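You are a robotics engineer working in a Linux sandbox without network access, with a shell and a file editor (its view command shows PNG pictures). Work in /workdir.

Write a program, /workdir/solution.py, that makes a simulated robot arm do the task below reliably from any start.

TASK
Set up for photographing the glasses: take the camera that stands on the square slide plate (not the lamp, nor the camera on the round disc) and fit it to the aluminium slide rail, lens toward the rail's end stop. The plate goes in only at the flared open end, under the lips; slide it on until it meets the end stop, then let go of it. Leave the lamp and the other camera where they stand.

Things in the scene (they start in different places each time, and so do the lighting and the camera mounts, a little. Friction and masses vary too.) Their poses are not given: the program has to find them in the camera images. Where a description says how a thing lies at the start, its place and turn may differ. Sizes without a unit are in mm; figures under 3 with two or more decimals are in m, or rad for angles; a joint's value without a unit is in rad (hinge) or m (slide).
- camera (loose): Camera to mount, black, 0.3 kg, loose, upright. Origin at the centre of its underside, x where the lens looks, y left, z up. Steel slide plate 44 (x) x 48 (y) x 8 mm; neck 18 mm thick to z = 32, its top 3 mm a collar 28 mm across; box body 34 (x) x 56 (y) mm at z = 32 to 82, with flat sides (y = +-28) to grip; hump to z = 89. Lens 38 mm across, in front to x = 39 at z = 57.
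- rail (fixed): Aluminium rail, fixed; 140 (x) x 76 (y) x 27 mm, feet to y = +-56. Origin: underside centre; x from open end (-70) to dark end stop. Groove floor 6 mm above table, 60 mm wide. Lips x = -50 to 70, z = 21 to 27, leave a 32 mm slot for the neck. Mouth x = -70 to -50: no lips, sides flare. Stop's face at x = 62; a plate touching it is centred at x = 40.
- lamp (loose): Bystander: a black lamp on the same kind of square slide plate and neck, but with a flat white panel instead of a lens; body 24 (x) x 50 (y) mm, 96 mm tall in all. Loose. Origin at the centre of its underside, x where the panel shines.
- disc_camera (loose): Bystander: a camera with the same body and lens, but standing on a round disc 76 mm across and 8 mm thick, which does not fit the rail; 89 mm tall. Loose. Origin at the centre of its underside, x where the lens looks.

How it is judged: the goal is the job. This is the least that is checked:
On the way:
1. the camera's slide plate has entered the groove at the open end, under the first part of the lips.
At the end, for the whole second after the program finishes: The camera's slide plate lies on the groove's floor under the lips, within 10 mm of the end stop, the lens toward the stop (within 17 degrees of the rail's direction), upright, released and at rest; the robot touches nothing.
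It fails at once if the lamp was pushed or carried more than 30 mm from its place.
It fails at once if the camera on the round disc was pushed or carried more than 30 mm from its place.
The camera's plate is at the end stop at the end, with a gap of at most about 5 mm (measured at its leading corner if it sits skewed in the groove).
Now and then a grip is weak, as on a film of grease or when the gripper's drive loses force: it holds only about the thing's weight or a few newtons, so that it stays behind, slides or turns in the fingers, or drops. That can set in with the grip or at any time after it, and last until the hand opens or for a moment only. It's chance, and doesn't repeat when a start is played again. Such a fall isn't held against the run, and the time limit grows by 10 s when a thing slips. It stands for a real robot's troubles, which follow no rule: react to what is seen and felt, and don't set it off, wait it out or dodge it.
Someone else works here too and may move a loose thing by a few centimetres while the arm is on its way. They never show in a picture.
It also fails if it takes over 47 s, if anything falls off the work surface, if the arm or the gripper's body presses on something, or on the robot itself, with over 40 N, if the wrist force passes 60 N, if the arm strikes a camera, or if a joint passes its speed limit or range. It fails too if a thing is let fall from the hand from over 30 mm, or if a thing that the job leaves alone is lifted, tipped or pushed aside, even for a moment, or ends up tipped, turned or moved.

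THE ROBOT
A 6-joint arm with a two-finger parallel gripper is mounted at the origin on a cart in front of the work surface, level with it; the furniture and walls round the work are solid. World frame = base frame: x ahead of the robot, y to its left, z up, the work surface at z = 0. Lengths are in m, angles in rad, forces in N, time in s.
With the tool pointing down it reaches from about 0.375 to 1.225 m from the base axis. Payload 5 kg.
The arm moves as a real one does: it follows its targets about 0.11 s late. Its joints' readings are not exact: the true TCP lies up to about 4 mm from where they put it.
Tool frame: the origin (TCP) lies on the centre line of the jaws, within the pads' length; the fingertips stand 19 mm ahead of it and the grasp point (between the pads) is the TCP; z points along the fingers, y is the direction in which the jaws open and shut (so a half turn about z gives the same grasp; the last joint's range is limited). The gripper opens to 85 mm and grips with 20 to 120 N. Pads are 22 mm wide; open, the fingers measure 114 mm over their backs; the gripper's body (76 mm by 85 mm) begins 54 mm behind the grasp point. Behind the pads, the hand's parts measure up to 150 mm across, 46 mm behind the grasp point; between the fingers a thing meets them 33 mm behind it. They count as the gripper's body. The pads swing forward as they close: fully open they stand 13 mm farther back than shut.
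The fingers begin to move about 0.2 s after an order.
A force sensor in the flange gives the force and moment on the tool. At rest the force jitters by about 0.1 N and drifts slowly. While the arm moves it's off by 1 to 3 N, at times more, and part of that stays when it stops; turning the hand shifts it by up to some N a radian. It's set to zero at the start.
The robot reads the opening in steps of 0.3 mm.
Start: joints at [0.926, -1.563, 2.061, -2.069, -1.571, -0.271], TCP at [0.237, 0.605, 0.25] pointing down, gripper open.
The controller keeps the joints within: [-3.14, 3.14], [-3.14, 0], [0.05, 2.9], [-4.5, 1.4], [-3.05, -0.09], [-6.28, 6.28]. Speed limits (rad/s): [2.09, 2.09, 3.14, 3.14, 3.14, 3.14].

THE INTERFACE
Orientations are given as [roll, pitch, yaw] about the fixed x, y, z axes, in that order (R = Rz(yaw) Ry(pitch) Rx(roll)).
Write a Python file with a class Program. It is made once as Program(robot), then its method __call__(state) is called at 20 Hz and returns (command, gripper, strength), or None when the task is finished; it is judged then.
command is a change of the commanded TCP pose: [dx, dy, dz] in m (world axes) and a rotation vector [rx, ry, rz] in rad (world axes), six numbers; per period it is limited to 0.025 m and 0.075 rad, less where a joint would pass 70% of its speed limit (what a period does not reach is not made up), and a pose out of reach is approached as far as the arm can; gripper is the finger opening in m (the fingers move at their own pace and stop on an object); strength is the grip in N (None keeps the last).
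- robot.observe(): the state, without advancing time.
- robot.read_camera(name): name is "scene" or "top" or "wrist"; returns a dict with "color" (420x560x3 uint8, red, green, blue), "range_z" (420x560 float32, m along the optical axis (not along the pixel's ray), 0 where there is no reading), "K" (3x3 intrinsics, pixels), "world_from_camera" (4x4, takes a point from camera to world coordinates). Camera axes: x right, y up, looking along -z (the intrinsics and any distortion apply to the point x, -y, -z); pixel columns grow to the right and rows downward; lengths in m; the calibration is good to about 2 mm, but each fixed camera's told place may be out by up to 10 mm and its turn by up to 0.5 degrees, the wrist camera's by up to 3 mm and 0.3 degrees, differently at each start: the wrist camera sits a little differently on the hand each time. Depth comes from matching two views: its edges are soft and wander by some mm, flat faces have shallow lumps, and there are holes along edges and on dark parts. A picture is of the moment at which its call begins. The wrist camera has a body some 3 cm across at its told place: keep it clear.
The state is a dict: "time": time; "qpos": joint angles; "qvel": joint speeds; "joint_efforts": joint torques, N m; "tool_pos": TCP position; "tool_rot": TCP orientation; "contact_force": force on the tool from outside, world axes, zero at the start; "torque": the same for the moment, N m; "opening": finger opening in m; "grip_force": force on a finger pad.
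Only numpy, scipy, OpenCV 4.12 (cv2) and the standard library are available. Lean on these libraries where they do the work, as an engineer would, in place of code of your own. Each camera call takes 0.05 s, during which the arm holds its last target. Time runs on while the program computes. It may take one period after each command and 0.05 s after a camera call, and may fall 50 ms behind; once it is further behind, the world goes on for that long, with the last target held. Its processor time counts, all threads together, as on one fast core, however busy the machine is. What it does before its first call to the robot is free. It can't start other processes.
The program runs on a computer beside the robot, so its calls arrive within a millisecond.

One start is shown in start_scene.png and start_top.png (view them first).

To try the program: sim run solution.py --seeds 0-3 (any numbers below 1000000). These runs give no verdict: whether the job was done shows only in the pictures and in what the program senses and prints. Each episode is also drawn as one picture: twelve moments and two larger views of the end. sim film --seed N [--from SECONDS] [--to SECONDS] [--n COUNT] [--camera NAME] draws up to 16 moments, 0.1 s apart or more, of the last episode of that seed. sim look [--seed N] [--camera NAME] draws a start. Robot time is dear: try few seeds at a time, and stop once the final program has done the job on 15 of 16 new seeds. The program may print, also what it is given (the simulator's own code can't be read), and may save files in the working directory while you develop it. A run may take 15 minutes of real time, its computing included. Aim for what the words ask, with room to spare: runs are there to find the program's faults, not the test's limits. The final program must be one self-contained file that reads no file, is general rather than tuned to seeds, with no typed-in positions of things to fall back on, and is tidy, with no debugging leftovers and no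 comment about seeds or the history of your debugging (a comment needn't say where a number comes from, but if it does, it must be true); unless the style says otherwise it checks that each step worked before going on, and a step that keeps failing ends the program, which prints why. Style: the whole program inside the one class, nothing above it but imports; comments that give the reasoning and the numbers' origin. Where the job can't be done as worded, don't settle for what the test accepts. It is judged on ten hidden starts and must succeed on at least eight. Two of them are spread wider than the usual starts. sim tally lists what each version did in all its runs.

View /workdir/start_scene.png

View /workdir/start_top.png

```bash
cd /workdir; ls -la; sim --help; nproc; python3 -c "import numpy, scipy, cv2; print(numpy.__version__, scipy.__version__, cv2.__version__)"; python3 -c "import matplotlib"
```

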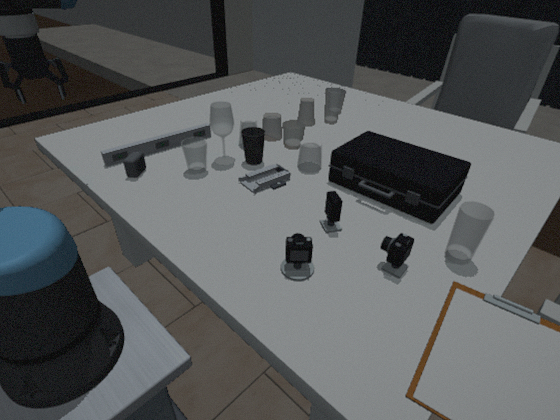

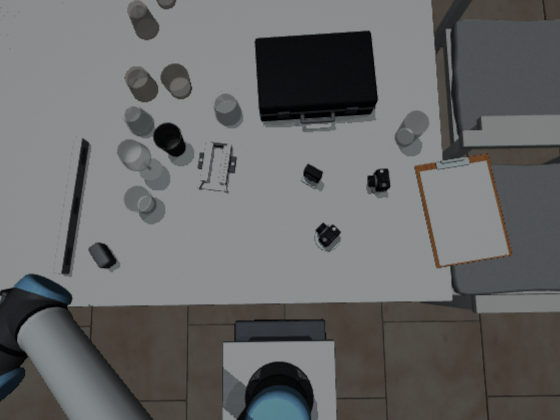

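```text
total 648
drwxr-xr-x  3 agent agent   4096 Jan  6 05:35 .
drwxr-xr-x 23 root  root    4096 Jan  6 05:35 ..
drwxr-xr-x  2 agent agent   4096 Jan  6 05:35 pics
-rw-r--r--  1 agent agent 398371 Jan  1  1970 start_scene.png
-rw-r--r--  1 agent agent 249449 Jan  1  1970 start_top.png
usage: sim [-h] {run,look,film,tally} ...

positional arguments:
  {run,look,film,tally}

options:
  -h, --help            show this help message and exit
4
2.3.5 1.16.1 4.12.0
Traceback (most recent call last):
  File "<string>", line 1, in <module>
    import matplotlib
ModuleNotFoundError: No module named 'matplotlib'
```

```bash
cd /workdir; for c in run look film tally; do sim $c --help; done; for s in 1 2 3 4 5 6; do sim look --seed $s --camera top; done; ls pics
```

```text
usage: sim run [-h] [--seeds SEEDS] [--film] program

positional arguments:
  program

options:
  -h, --help     show this help message and exit
  --seeds SEEDS
  --film
usage: sim look [-h] [--seed SEED] [--camera CAMERA]

options:
  -h, --help       show this help message and exit
  --seed SEED
  --camera CAMERA
usage: sim film [-h] [--seed SEED] [--from START] [--to STOP] [--n N]
                [--camera CAMERA]

options:
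  -h, --help       show this help message and exit
  --seed SEED
  --from START
  --to STOP
  --n N
  --camera CAMERA
usage: sim tally [-h] [program]

positional arguments:
  program

options:
  -h, --help  show this help message and exit
picture: /workdir/pics/look_1.png
picture: /workdir/pics/look_2.png
picture: /workdir/pics/look_3.png
picture: /workdir/pics/look_4.png
picture: /workdir/pics/look_5.png
picture: /workdir/pics/look_6.png
look_1.png
look_2.png
look_3.png
look_4.png
look_5.png
look_6.png
```

```bash
cd /workdir; python3 -c "
import cv2,numpy as np
a=[cv2.imread(f'pics/look_{i}.png') for i in range(1,7)]
print(a[0].shape)
cv2.imwrite('pics/m.png',np.vstack([np.hstack(a[:3]),np.hstack(a[3:])]))"
```

View /workdir/pics/m.png

```text
(420, 560, 3)
```

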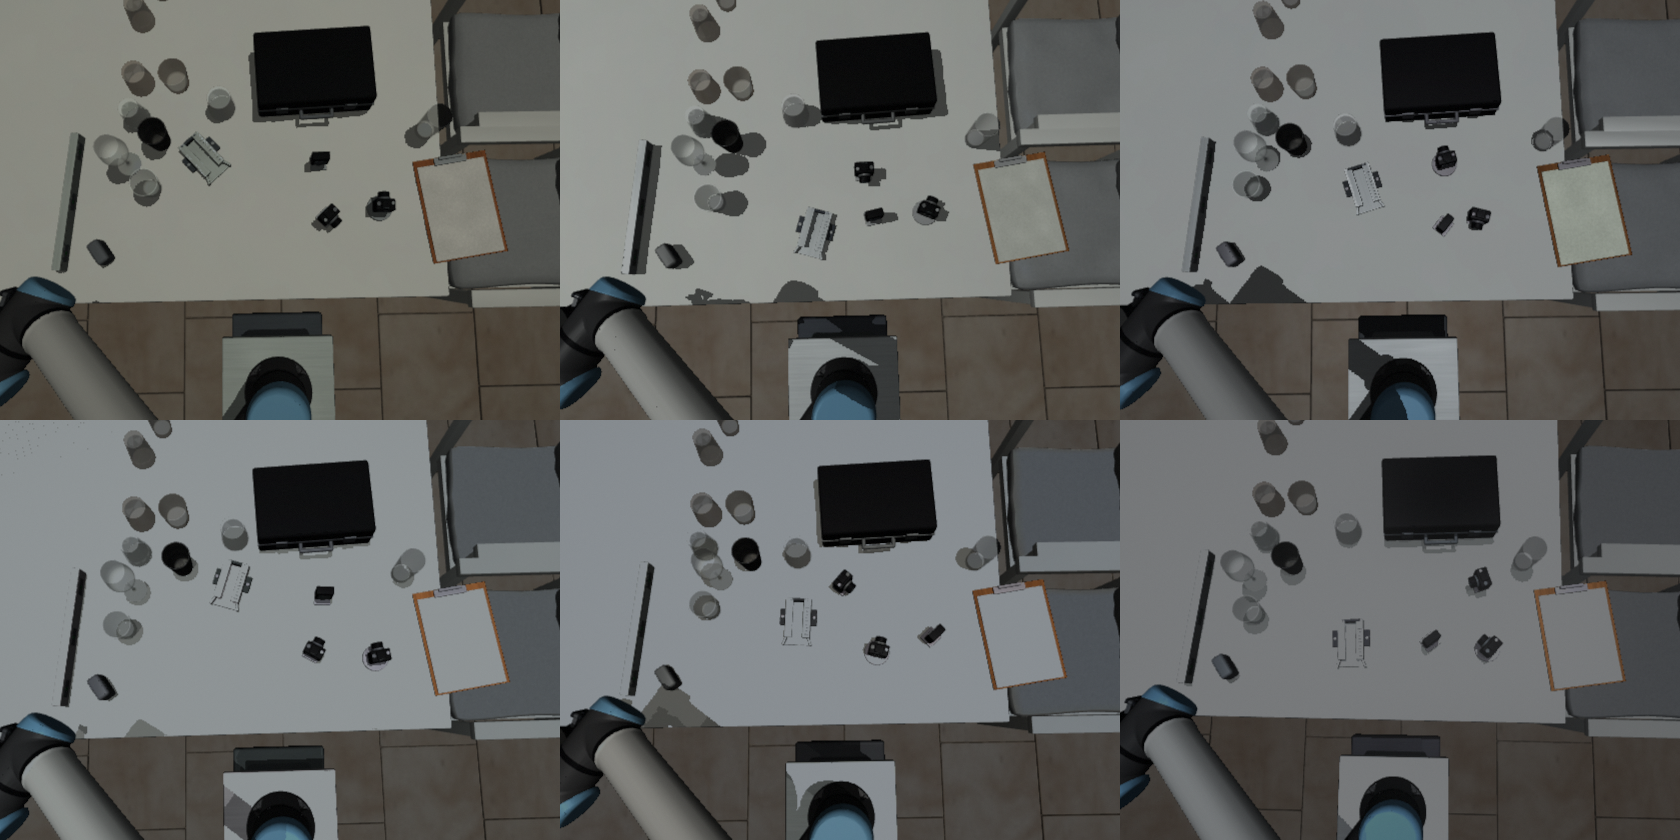

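```bash
cd /workdir; mkdir -p data; cat > cap.py <<'E'
import numpy as np, pickle, time
from scipy.spatial.transform import Rotation as Rot
class Program:
    def __init__(s, robot):
        s.r=robot; s.g=s.main(); s.out=[]
    def __call__(s, st):
        s.st=st
        return next(s.g,None)
    def snap(s,n):
        st=s.r.observe(); d=s.r.read_camera(n); d['name']=n; d['st']=st; s.out.append(d)
    def go(s,p,R):
        while True:
            d=np.array(p)-s.p; w=(R*s.R.inv()).as_rotvec()
            k=max(np.linalg.norm(d)/.018,np.linalg.norm(w)/.06,1)
            s.p=s.p+d/k; s.R=Rot.from_rotvec(w/k)*s.R
            yield np.r_[d/k,w/k],.085,None
            if k==1:break
        for i in range(10): yield np.zeros(6),.085,None
        print(s.st['time'],s.st['tool_pos'],s.st['tool_rot'],s.st['qpos'],s.st['contact_force'])
    def main(s):
        s.p=np.array(s.st['tool_pos']); s.R=Rot.from_euler('xyz',s.st['tool_rot'])
        print(s.st)
        for n in('top','scene','wrist'): s.snap(n)
        T=np.eye(4);T[:3,:3]=s.R.as_matrix();T[:3,3]=s.p
        print(np.linalg.inv(T)@s.out[-1]['world_from_camera'])
        for o in s.out: print(o['K'],o['world_from_camera'])
        R=Rot.from_euler('xyz',[np.pi,0,np.pi/2])
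        yield from s.go(s.p+[0,0,.08],s.R)
        for p in ([.55,.12,.3],[.55,.12,.18],[.55,-.2,.3],[.55,-.2,.18]):
            yield from s.go(p,R); s.snap('wrist'); s.snap('wrist')
        pickle.dump(s.out,open(f'data/cap{int(time.time()*10)}.pkl','wb'))
E
sim run cap.py --seeds 1; ls data
```

```text
seed 1: ran (7.9 s)
  peaks (forces smoothed over 0.04 s; joint_speed as a share of its limit): {'wrist_N': 3.88, 'joint_speed': 0.33}
  printed:
    {'time': 0.0, 'qpos': array([ 0.92600118, -1.56329672,  2.06120108, -2.06880458, -1.57079869,
           -0.27099666]), 'qvel': array([-0.00035673,  0.00025552, -0.00065092,  0.00012619,  0.00081452,
            0.00068539]), 'joint_efforts': array([ 6.20880601e-03, -4.21752408e+01, -4.14522056e+01, -4.13244419e+00,
           -2.02443786e-03,  4.99132647e-03]), 'tool_pos': array([0.23736233, 0.60513104, 0.25034397]), 'tool_rot': array([ 3.14156257e+00, -9.94702900e-05,  1.19699785e+00]), 'contact_force': array([0., 0., 0.]), 'torque': array([0.00508438, 0.00338939, 0.00191585]), 'grip_force': 0.0, 'opening': 0.085408}
    [[ 7.47548931e-04  9.54888832e-01  2.96962555e-01  7.65851088e-02]
     [ 9.99999467e-01 -9.25217117e-04  4.57737710e-04  1.97555019e-02]
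     [ 7.11843466e-04  2.96962054e-01 -9.54889015e-01 -1.24429684e-01]
     [ 0.00000000e+00  0.00000000e+00  0.00000000e+00  1.00000000e+00]]
    [[453.1781027    0.         278.80954158]
     [  0.         453.1781027  215.89412782]
     [  0.           0.           1.        ]] [[-0.01904352  0.99289673 -0.11744545  0.33405231]
     [-0.99981714 -0.01870717  0.00396568  0.00595565]
     [ 0.00174044  0.1174995   0.99307142  1.33161377]
     [ 0.          0.          0.          1.        ]]
    [[353.96001393   0.         275.84736438]
     [  0.         353.96001393 212.15435643]
     [  0.           0.           1.        ]] [[ 0.71218825  0.40595545 -0.57270243  0.02675186]
     [-0.70197769  0.40731292 -0.58422899 -0.51032605]
     [-0.00390184  0.81810535  0.57505514  0.54048214]
     [ 0.          0.          0.          1.        ]]
    [[302.46206541   0.         279.72242232]
     [  0.         302.46206541 211.02214216]
     [  0.           0.           1.        ]] [[ 9.31219552e-01  3.47839483e-01  1.08801835e-01  2.83711024e-01]
     [-3.64458064e-01  8.89313005e-01  2.76211330e-01  6.69203761e-01]
     [-6.81680960e-04 -2.96867097e-01  9.54918563e-01  3.74781868e-01]
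     [ 0.00000000e+00  0.00000000e+00  0.00000000e+00  1.00000000e+00]]
    0.9 [0.2373601  0.60513294 0.33035333] [ 3.14156047e+00 -1.22653392e-04  1.19700705e+00] [ 0.92600403 -1.62224364  1.96499373 -1.9136732  -1.5707945  -0.27100301] [ 0.2268788   0.08104987 -0.59114409]
    3.05 [0.55000321 0.11998791 0.29999331] [-3.14158410e+00 -9.20108775e-07  1.57076681e+00] [-0.09944491 -1.75905147  2.13986205 -1.9515983  -1.57079626 -1.67021172] [ 1.44645657  2.74334855 -0.03875657]
    4.0 [0.5499955  0.11999248 0.17999488] [-3.14156169e+00 -7.30356268e-06  1.57078270e+00] [-0.09943993 -1.63965097  2.28096212 -2.21207595 -1.57079213 -1.67022263] [1.7296886  2.69586397 0.17943371]
    5.55 [ 0.55000009 -0.20000718  0.2999909 ] [-3.14159046e+00 -3.74632076e-06  1.57077246e+00] [-0.65066272 -1.71748962  2.10632976 -1.95963245 -1.57079467 -2.22143518] [1.81299244 2.71126516 0.03202703]
    6.5 [ 0.54999801 -0.1999979   0.17999034] [-3.14156618e+00 -2.22828254e-05  1.57079720e+00] [-0.65065177 -1.59996403  2.2438916  -2.21468933 -1.57079463 -2.22144897] [1.41013855 2.30321416 0.46488332]
seed 1 drawn, picture: /workdir/pics/film_1_1.png
1 run
cap17992137875.pkl
```

```bash
cd /workdir; cat > vis.py <<'E'
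import pickle,sys,cv2,numpy as np,glob
def cloud(d):
    z=d['range_z'];K=d['K'];v,u=np.mgrid[:420,:560]
    P=np.stack([(u-K[0,2])/K[0,0]*z,-(v-K[1,2])/K[1,1]*z,-z],-1)
    T=d['world_from_camera'];return P@T[:3,:3].T+T[:3,3], z>0
def hv(d,lo=-.01,hi=.1):
    P,ok=cloud(d);h=np.clip((P[...,2]-lo)/(hi-lo),0,1)
    c=cv2.applyColorMap((h*255).astype(np.uint8),cv2.COLORMAP_TURBO);c[~ok]=255;return c
def pair(d,**k): return np.hstack([np.clip(d['color'][...,::-1]*1.5,0,255).astype(np.uint8),hv(d,**k)])
if __name__=='__main__':
    o=pickle.load(open(sorted(glob.glob('data/cap*'))[-1],'rb'))
    print(o[0].keys())
    cv2.imwrite('pics/a.png',cv2.resize(np.vstack([pair(o[0]),pair(o[1])]),None,fx=1.6,fy=1.6))
    cv2.imwrite('pics/b.png',cv2.resize(np.vstack([pair(o[3]),pair(o[5],hi=.035)]),None,fx=1.6,fy=1.6))
    cv2.imwrite('pics/c.png',cv2.resize(np.vstack([pair(o[7]),pair(o[9])]),None,fx=1.6,fy=1.6))
E
python3 vis.py
```

View /workdir/pics/a.png

View /workdir/pics/b.png

View /workdir/pics/c.png

```text
dict_keys(['color', 'range_z', 'K', 'world_from_camera', 'name', 'st'])
```

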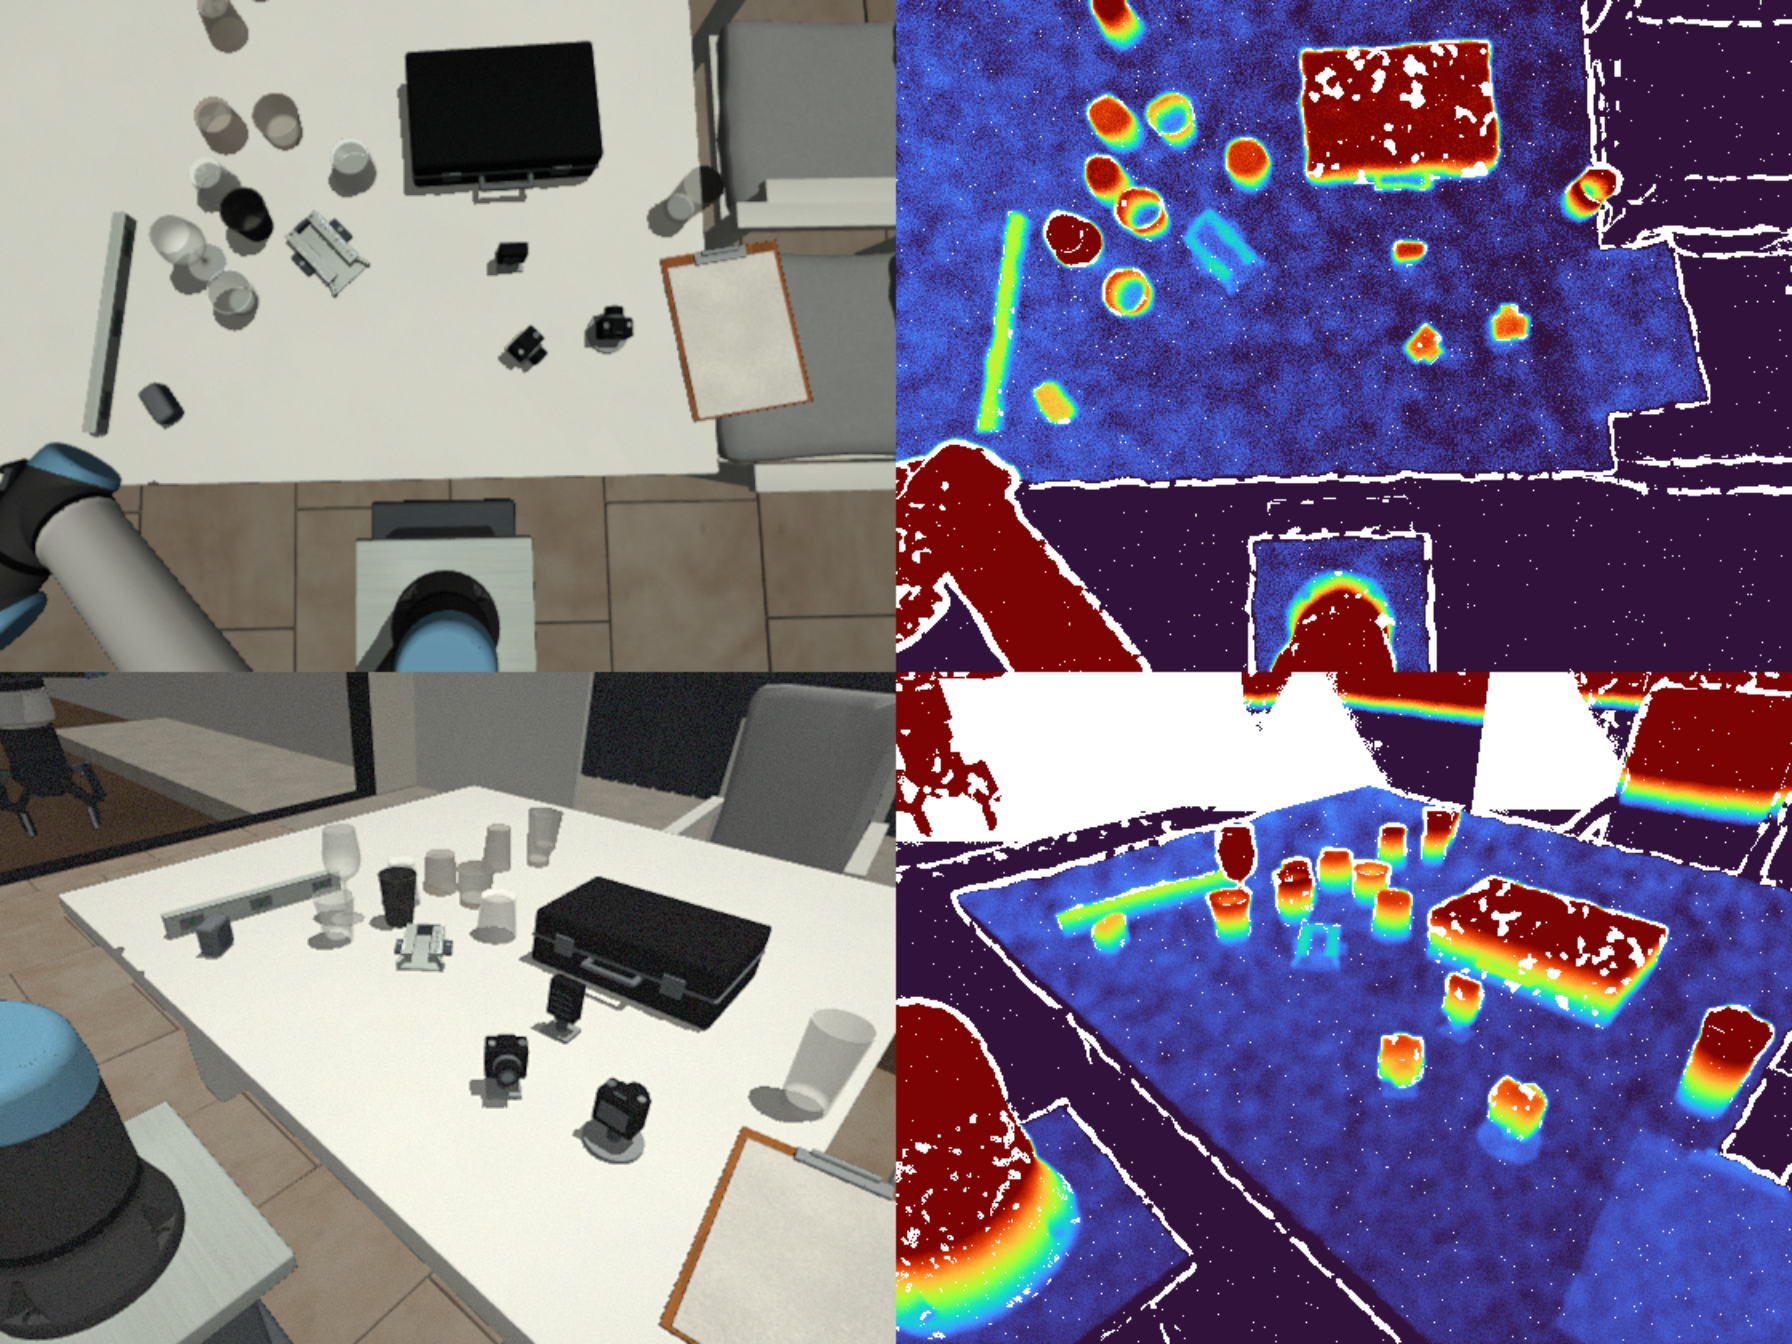

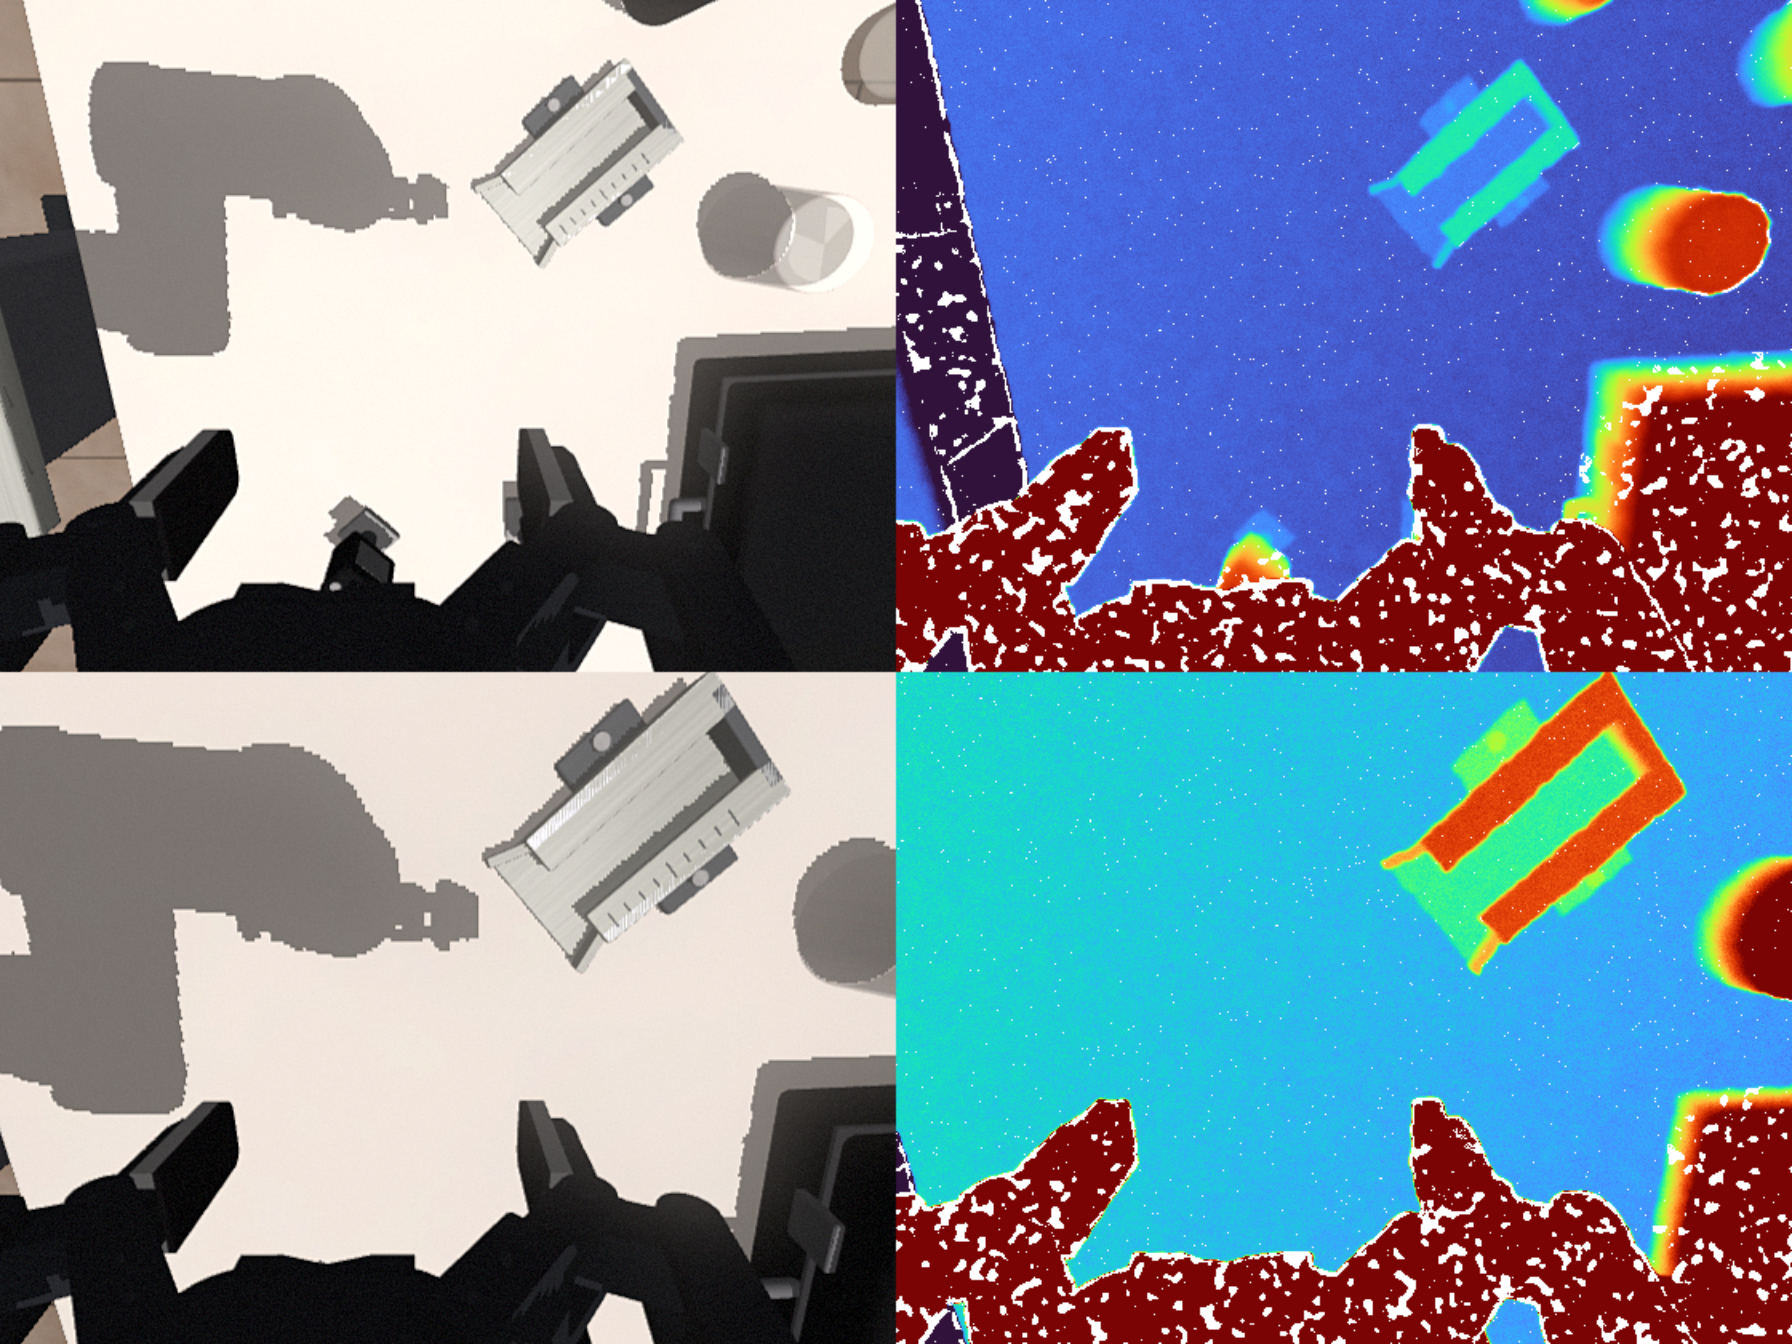

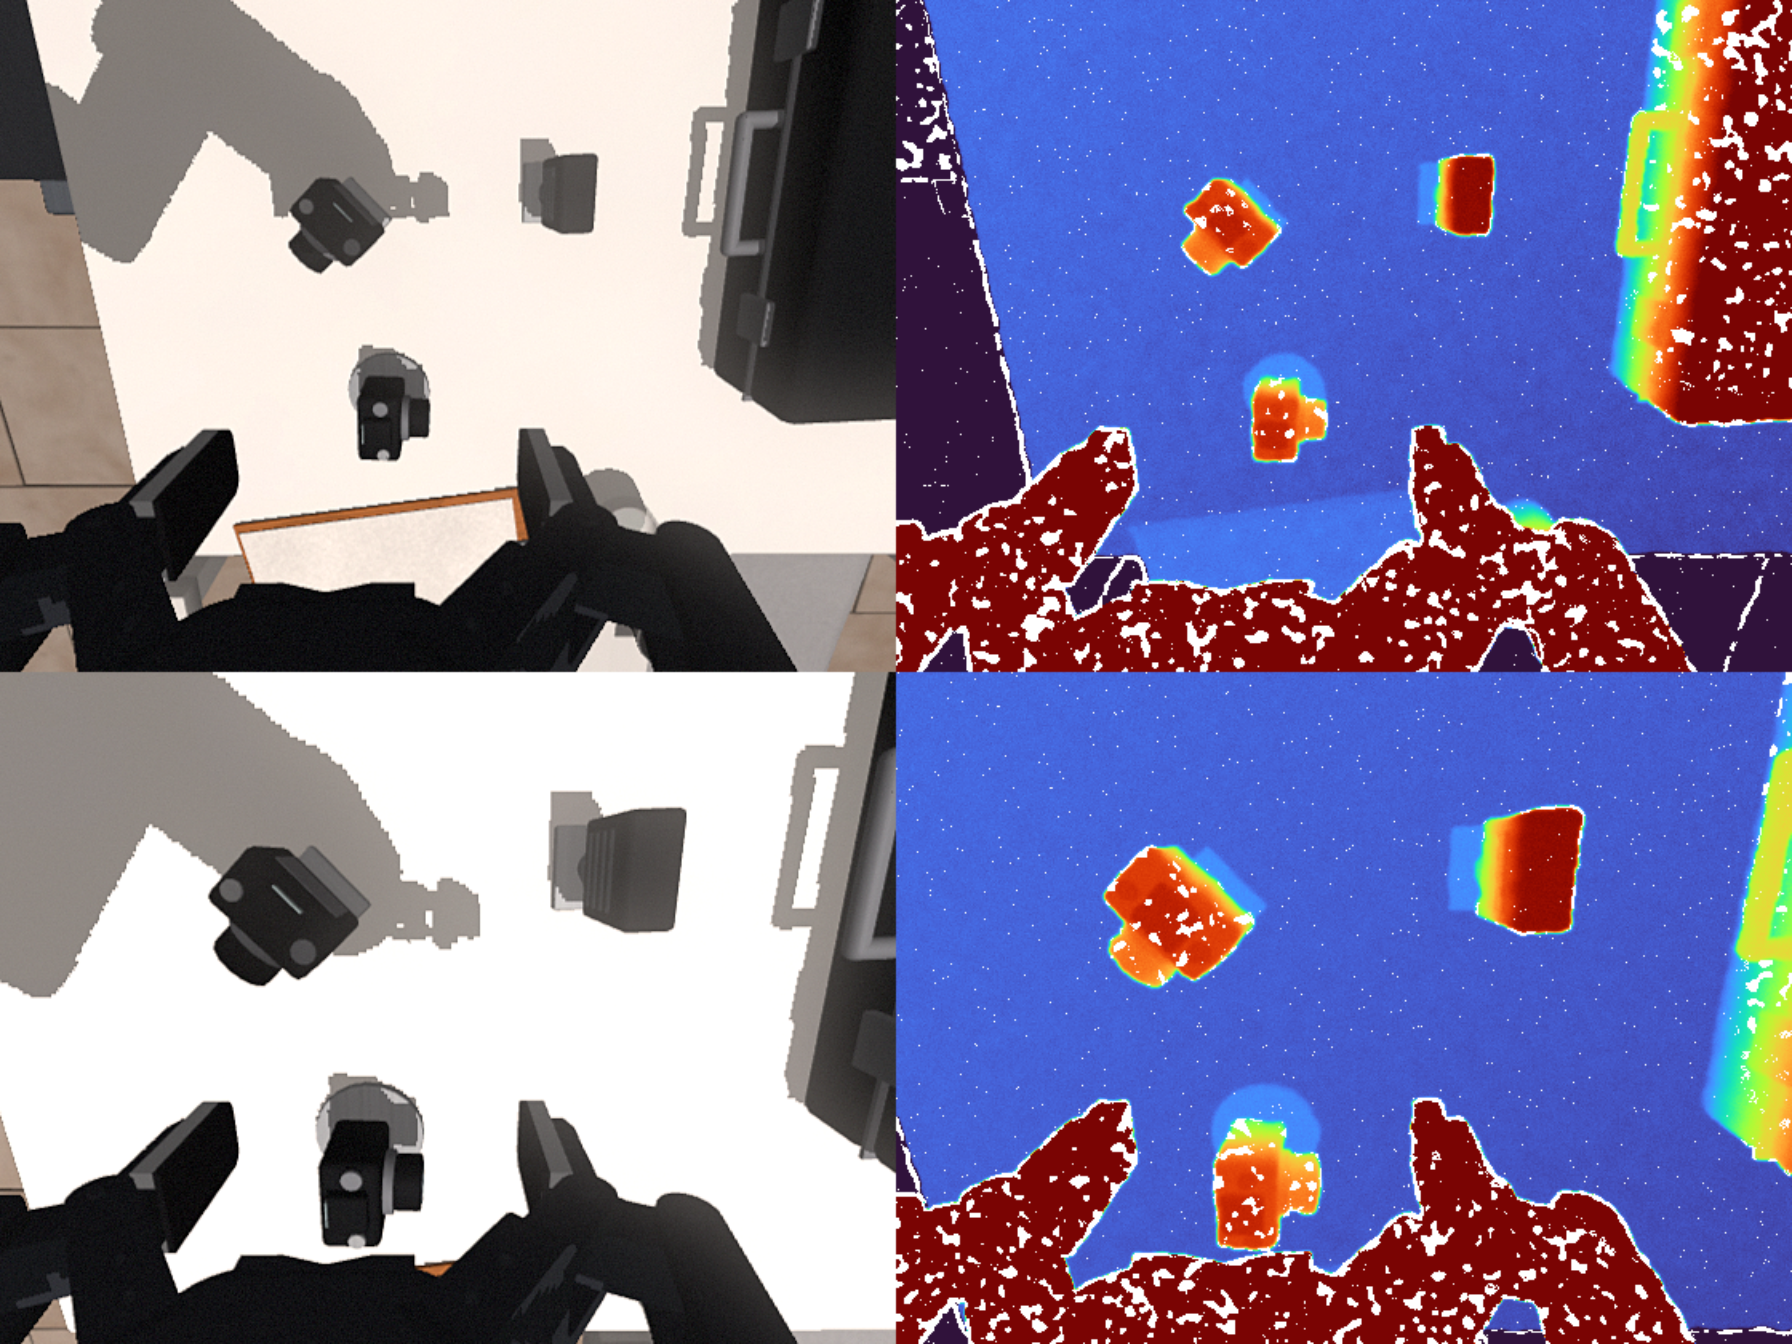

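```bash
cd /workdir; cat > an.py <<'E'
from vis import *
o=pickle.load(open(sorted(glob.glob('data/cap*'))[0],'rb'))
ims=[]
for d in o:
    P,ok=cloud(d); m=ok&(abs(P[...,2])<.02); Q=P[m]
    if len(Q)<1000: continue
    A=np.c_[Q[:,:2]-d['world_from_camera'][:2,3],np.ones(len(Q))];k=np.ones(len(Q),bool)
    for t in(.006,.004,.003,.003,.003):
        c=np.linalg.lstsq(A[k],Q[k,2],rcond=None)[0];r=Q[:,2]-A@c;k=abs(r)<t
    print(d['name'],np.round(c*1e3,2),r[k].std()*1e3)
    R=np.zeros(m.shape,np.float32);R[m]=r
    ims.append(cv2.applyColorMap(np.clip(cv2.blur(R,(5,5))/.004*255+128,0,255).astype(np.uint8),cv2.COLORMAP_TURBO))
cv2.imwrite('pics/a.png',np.vstack([np.hstack(ims[:3]),np.hstack(ims[-6:-3]),np.hstack(ims[-3:])]))
d=o[9];c=cv2.resize(np.clip(d['color'][80:370,110:450,::-1]*2.,0,255).astype(np.uint8),None,fx=3,fy=3,interpolation=0)
cv2.imwrite('pics/b.png',np.hstack([c,cv2.resize(hv(d,.06,.1)[80:370,110:450],None,fx=3,fy=3,interpolation=0)]))
E
python3 an.py
```

View /workdir/pics/a.png

View /workdir/pics/b.png

```text
top [-1.55  5.15 -3.67] 1.648046786938037
scene [ 1.4   3.49 -5.76] 1.4283150961917144
wrist [-8.67 -3.09  1.22] 0.816620568437892
wrist [-8.08  3.21  2.  ] 0.878996844258294
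wrist [-8.11  3.2   2.  ] 0.8783156983347434
wrist [-8.15  3.21  1.67] 0.750116327892823
wrist [-8.15  3.21  1.67] 0.745306321155709
wrist [-5.22  5.68  2.29] 0.8840383044514611
wrist [-5.22  5.7   2.3 ] 0.8870154536528548
wrist [-5.22  5.91  1.96] 0.7474708757893457
wrist [-5.18  5.88  1.96] 0.7469575365145447
```

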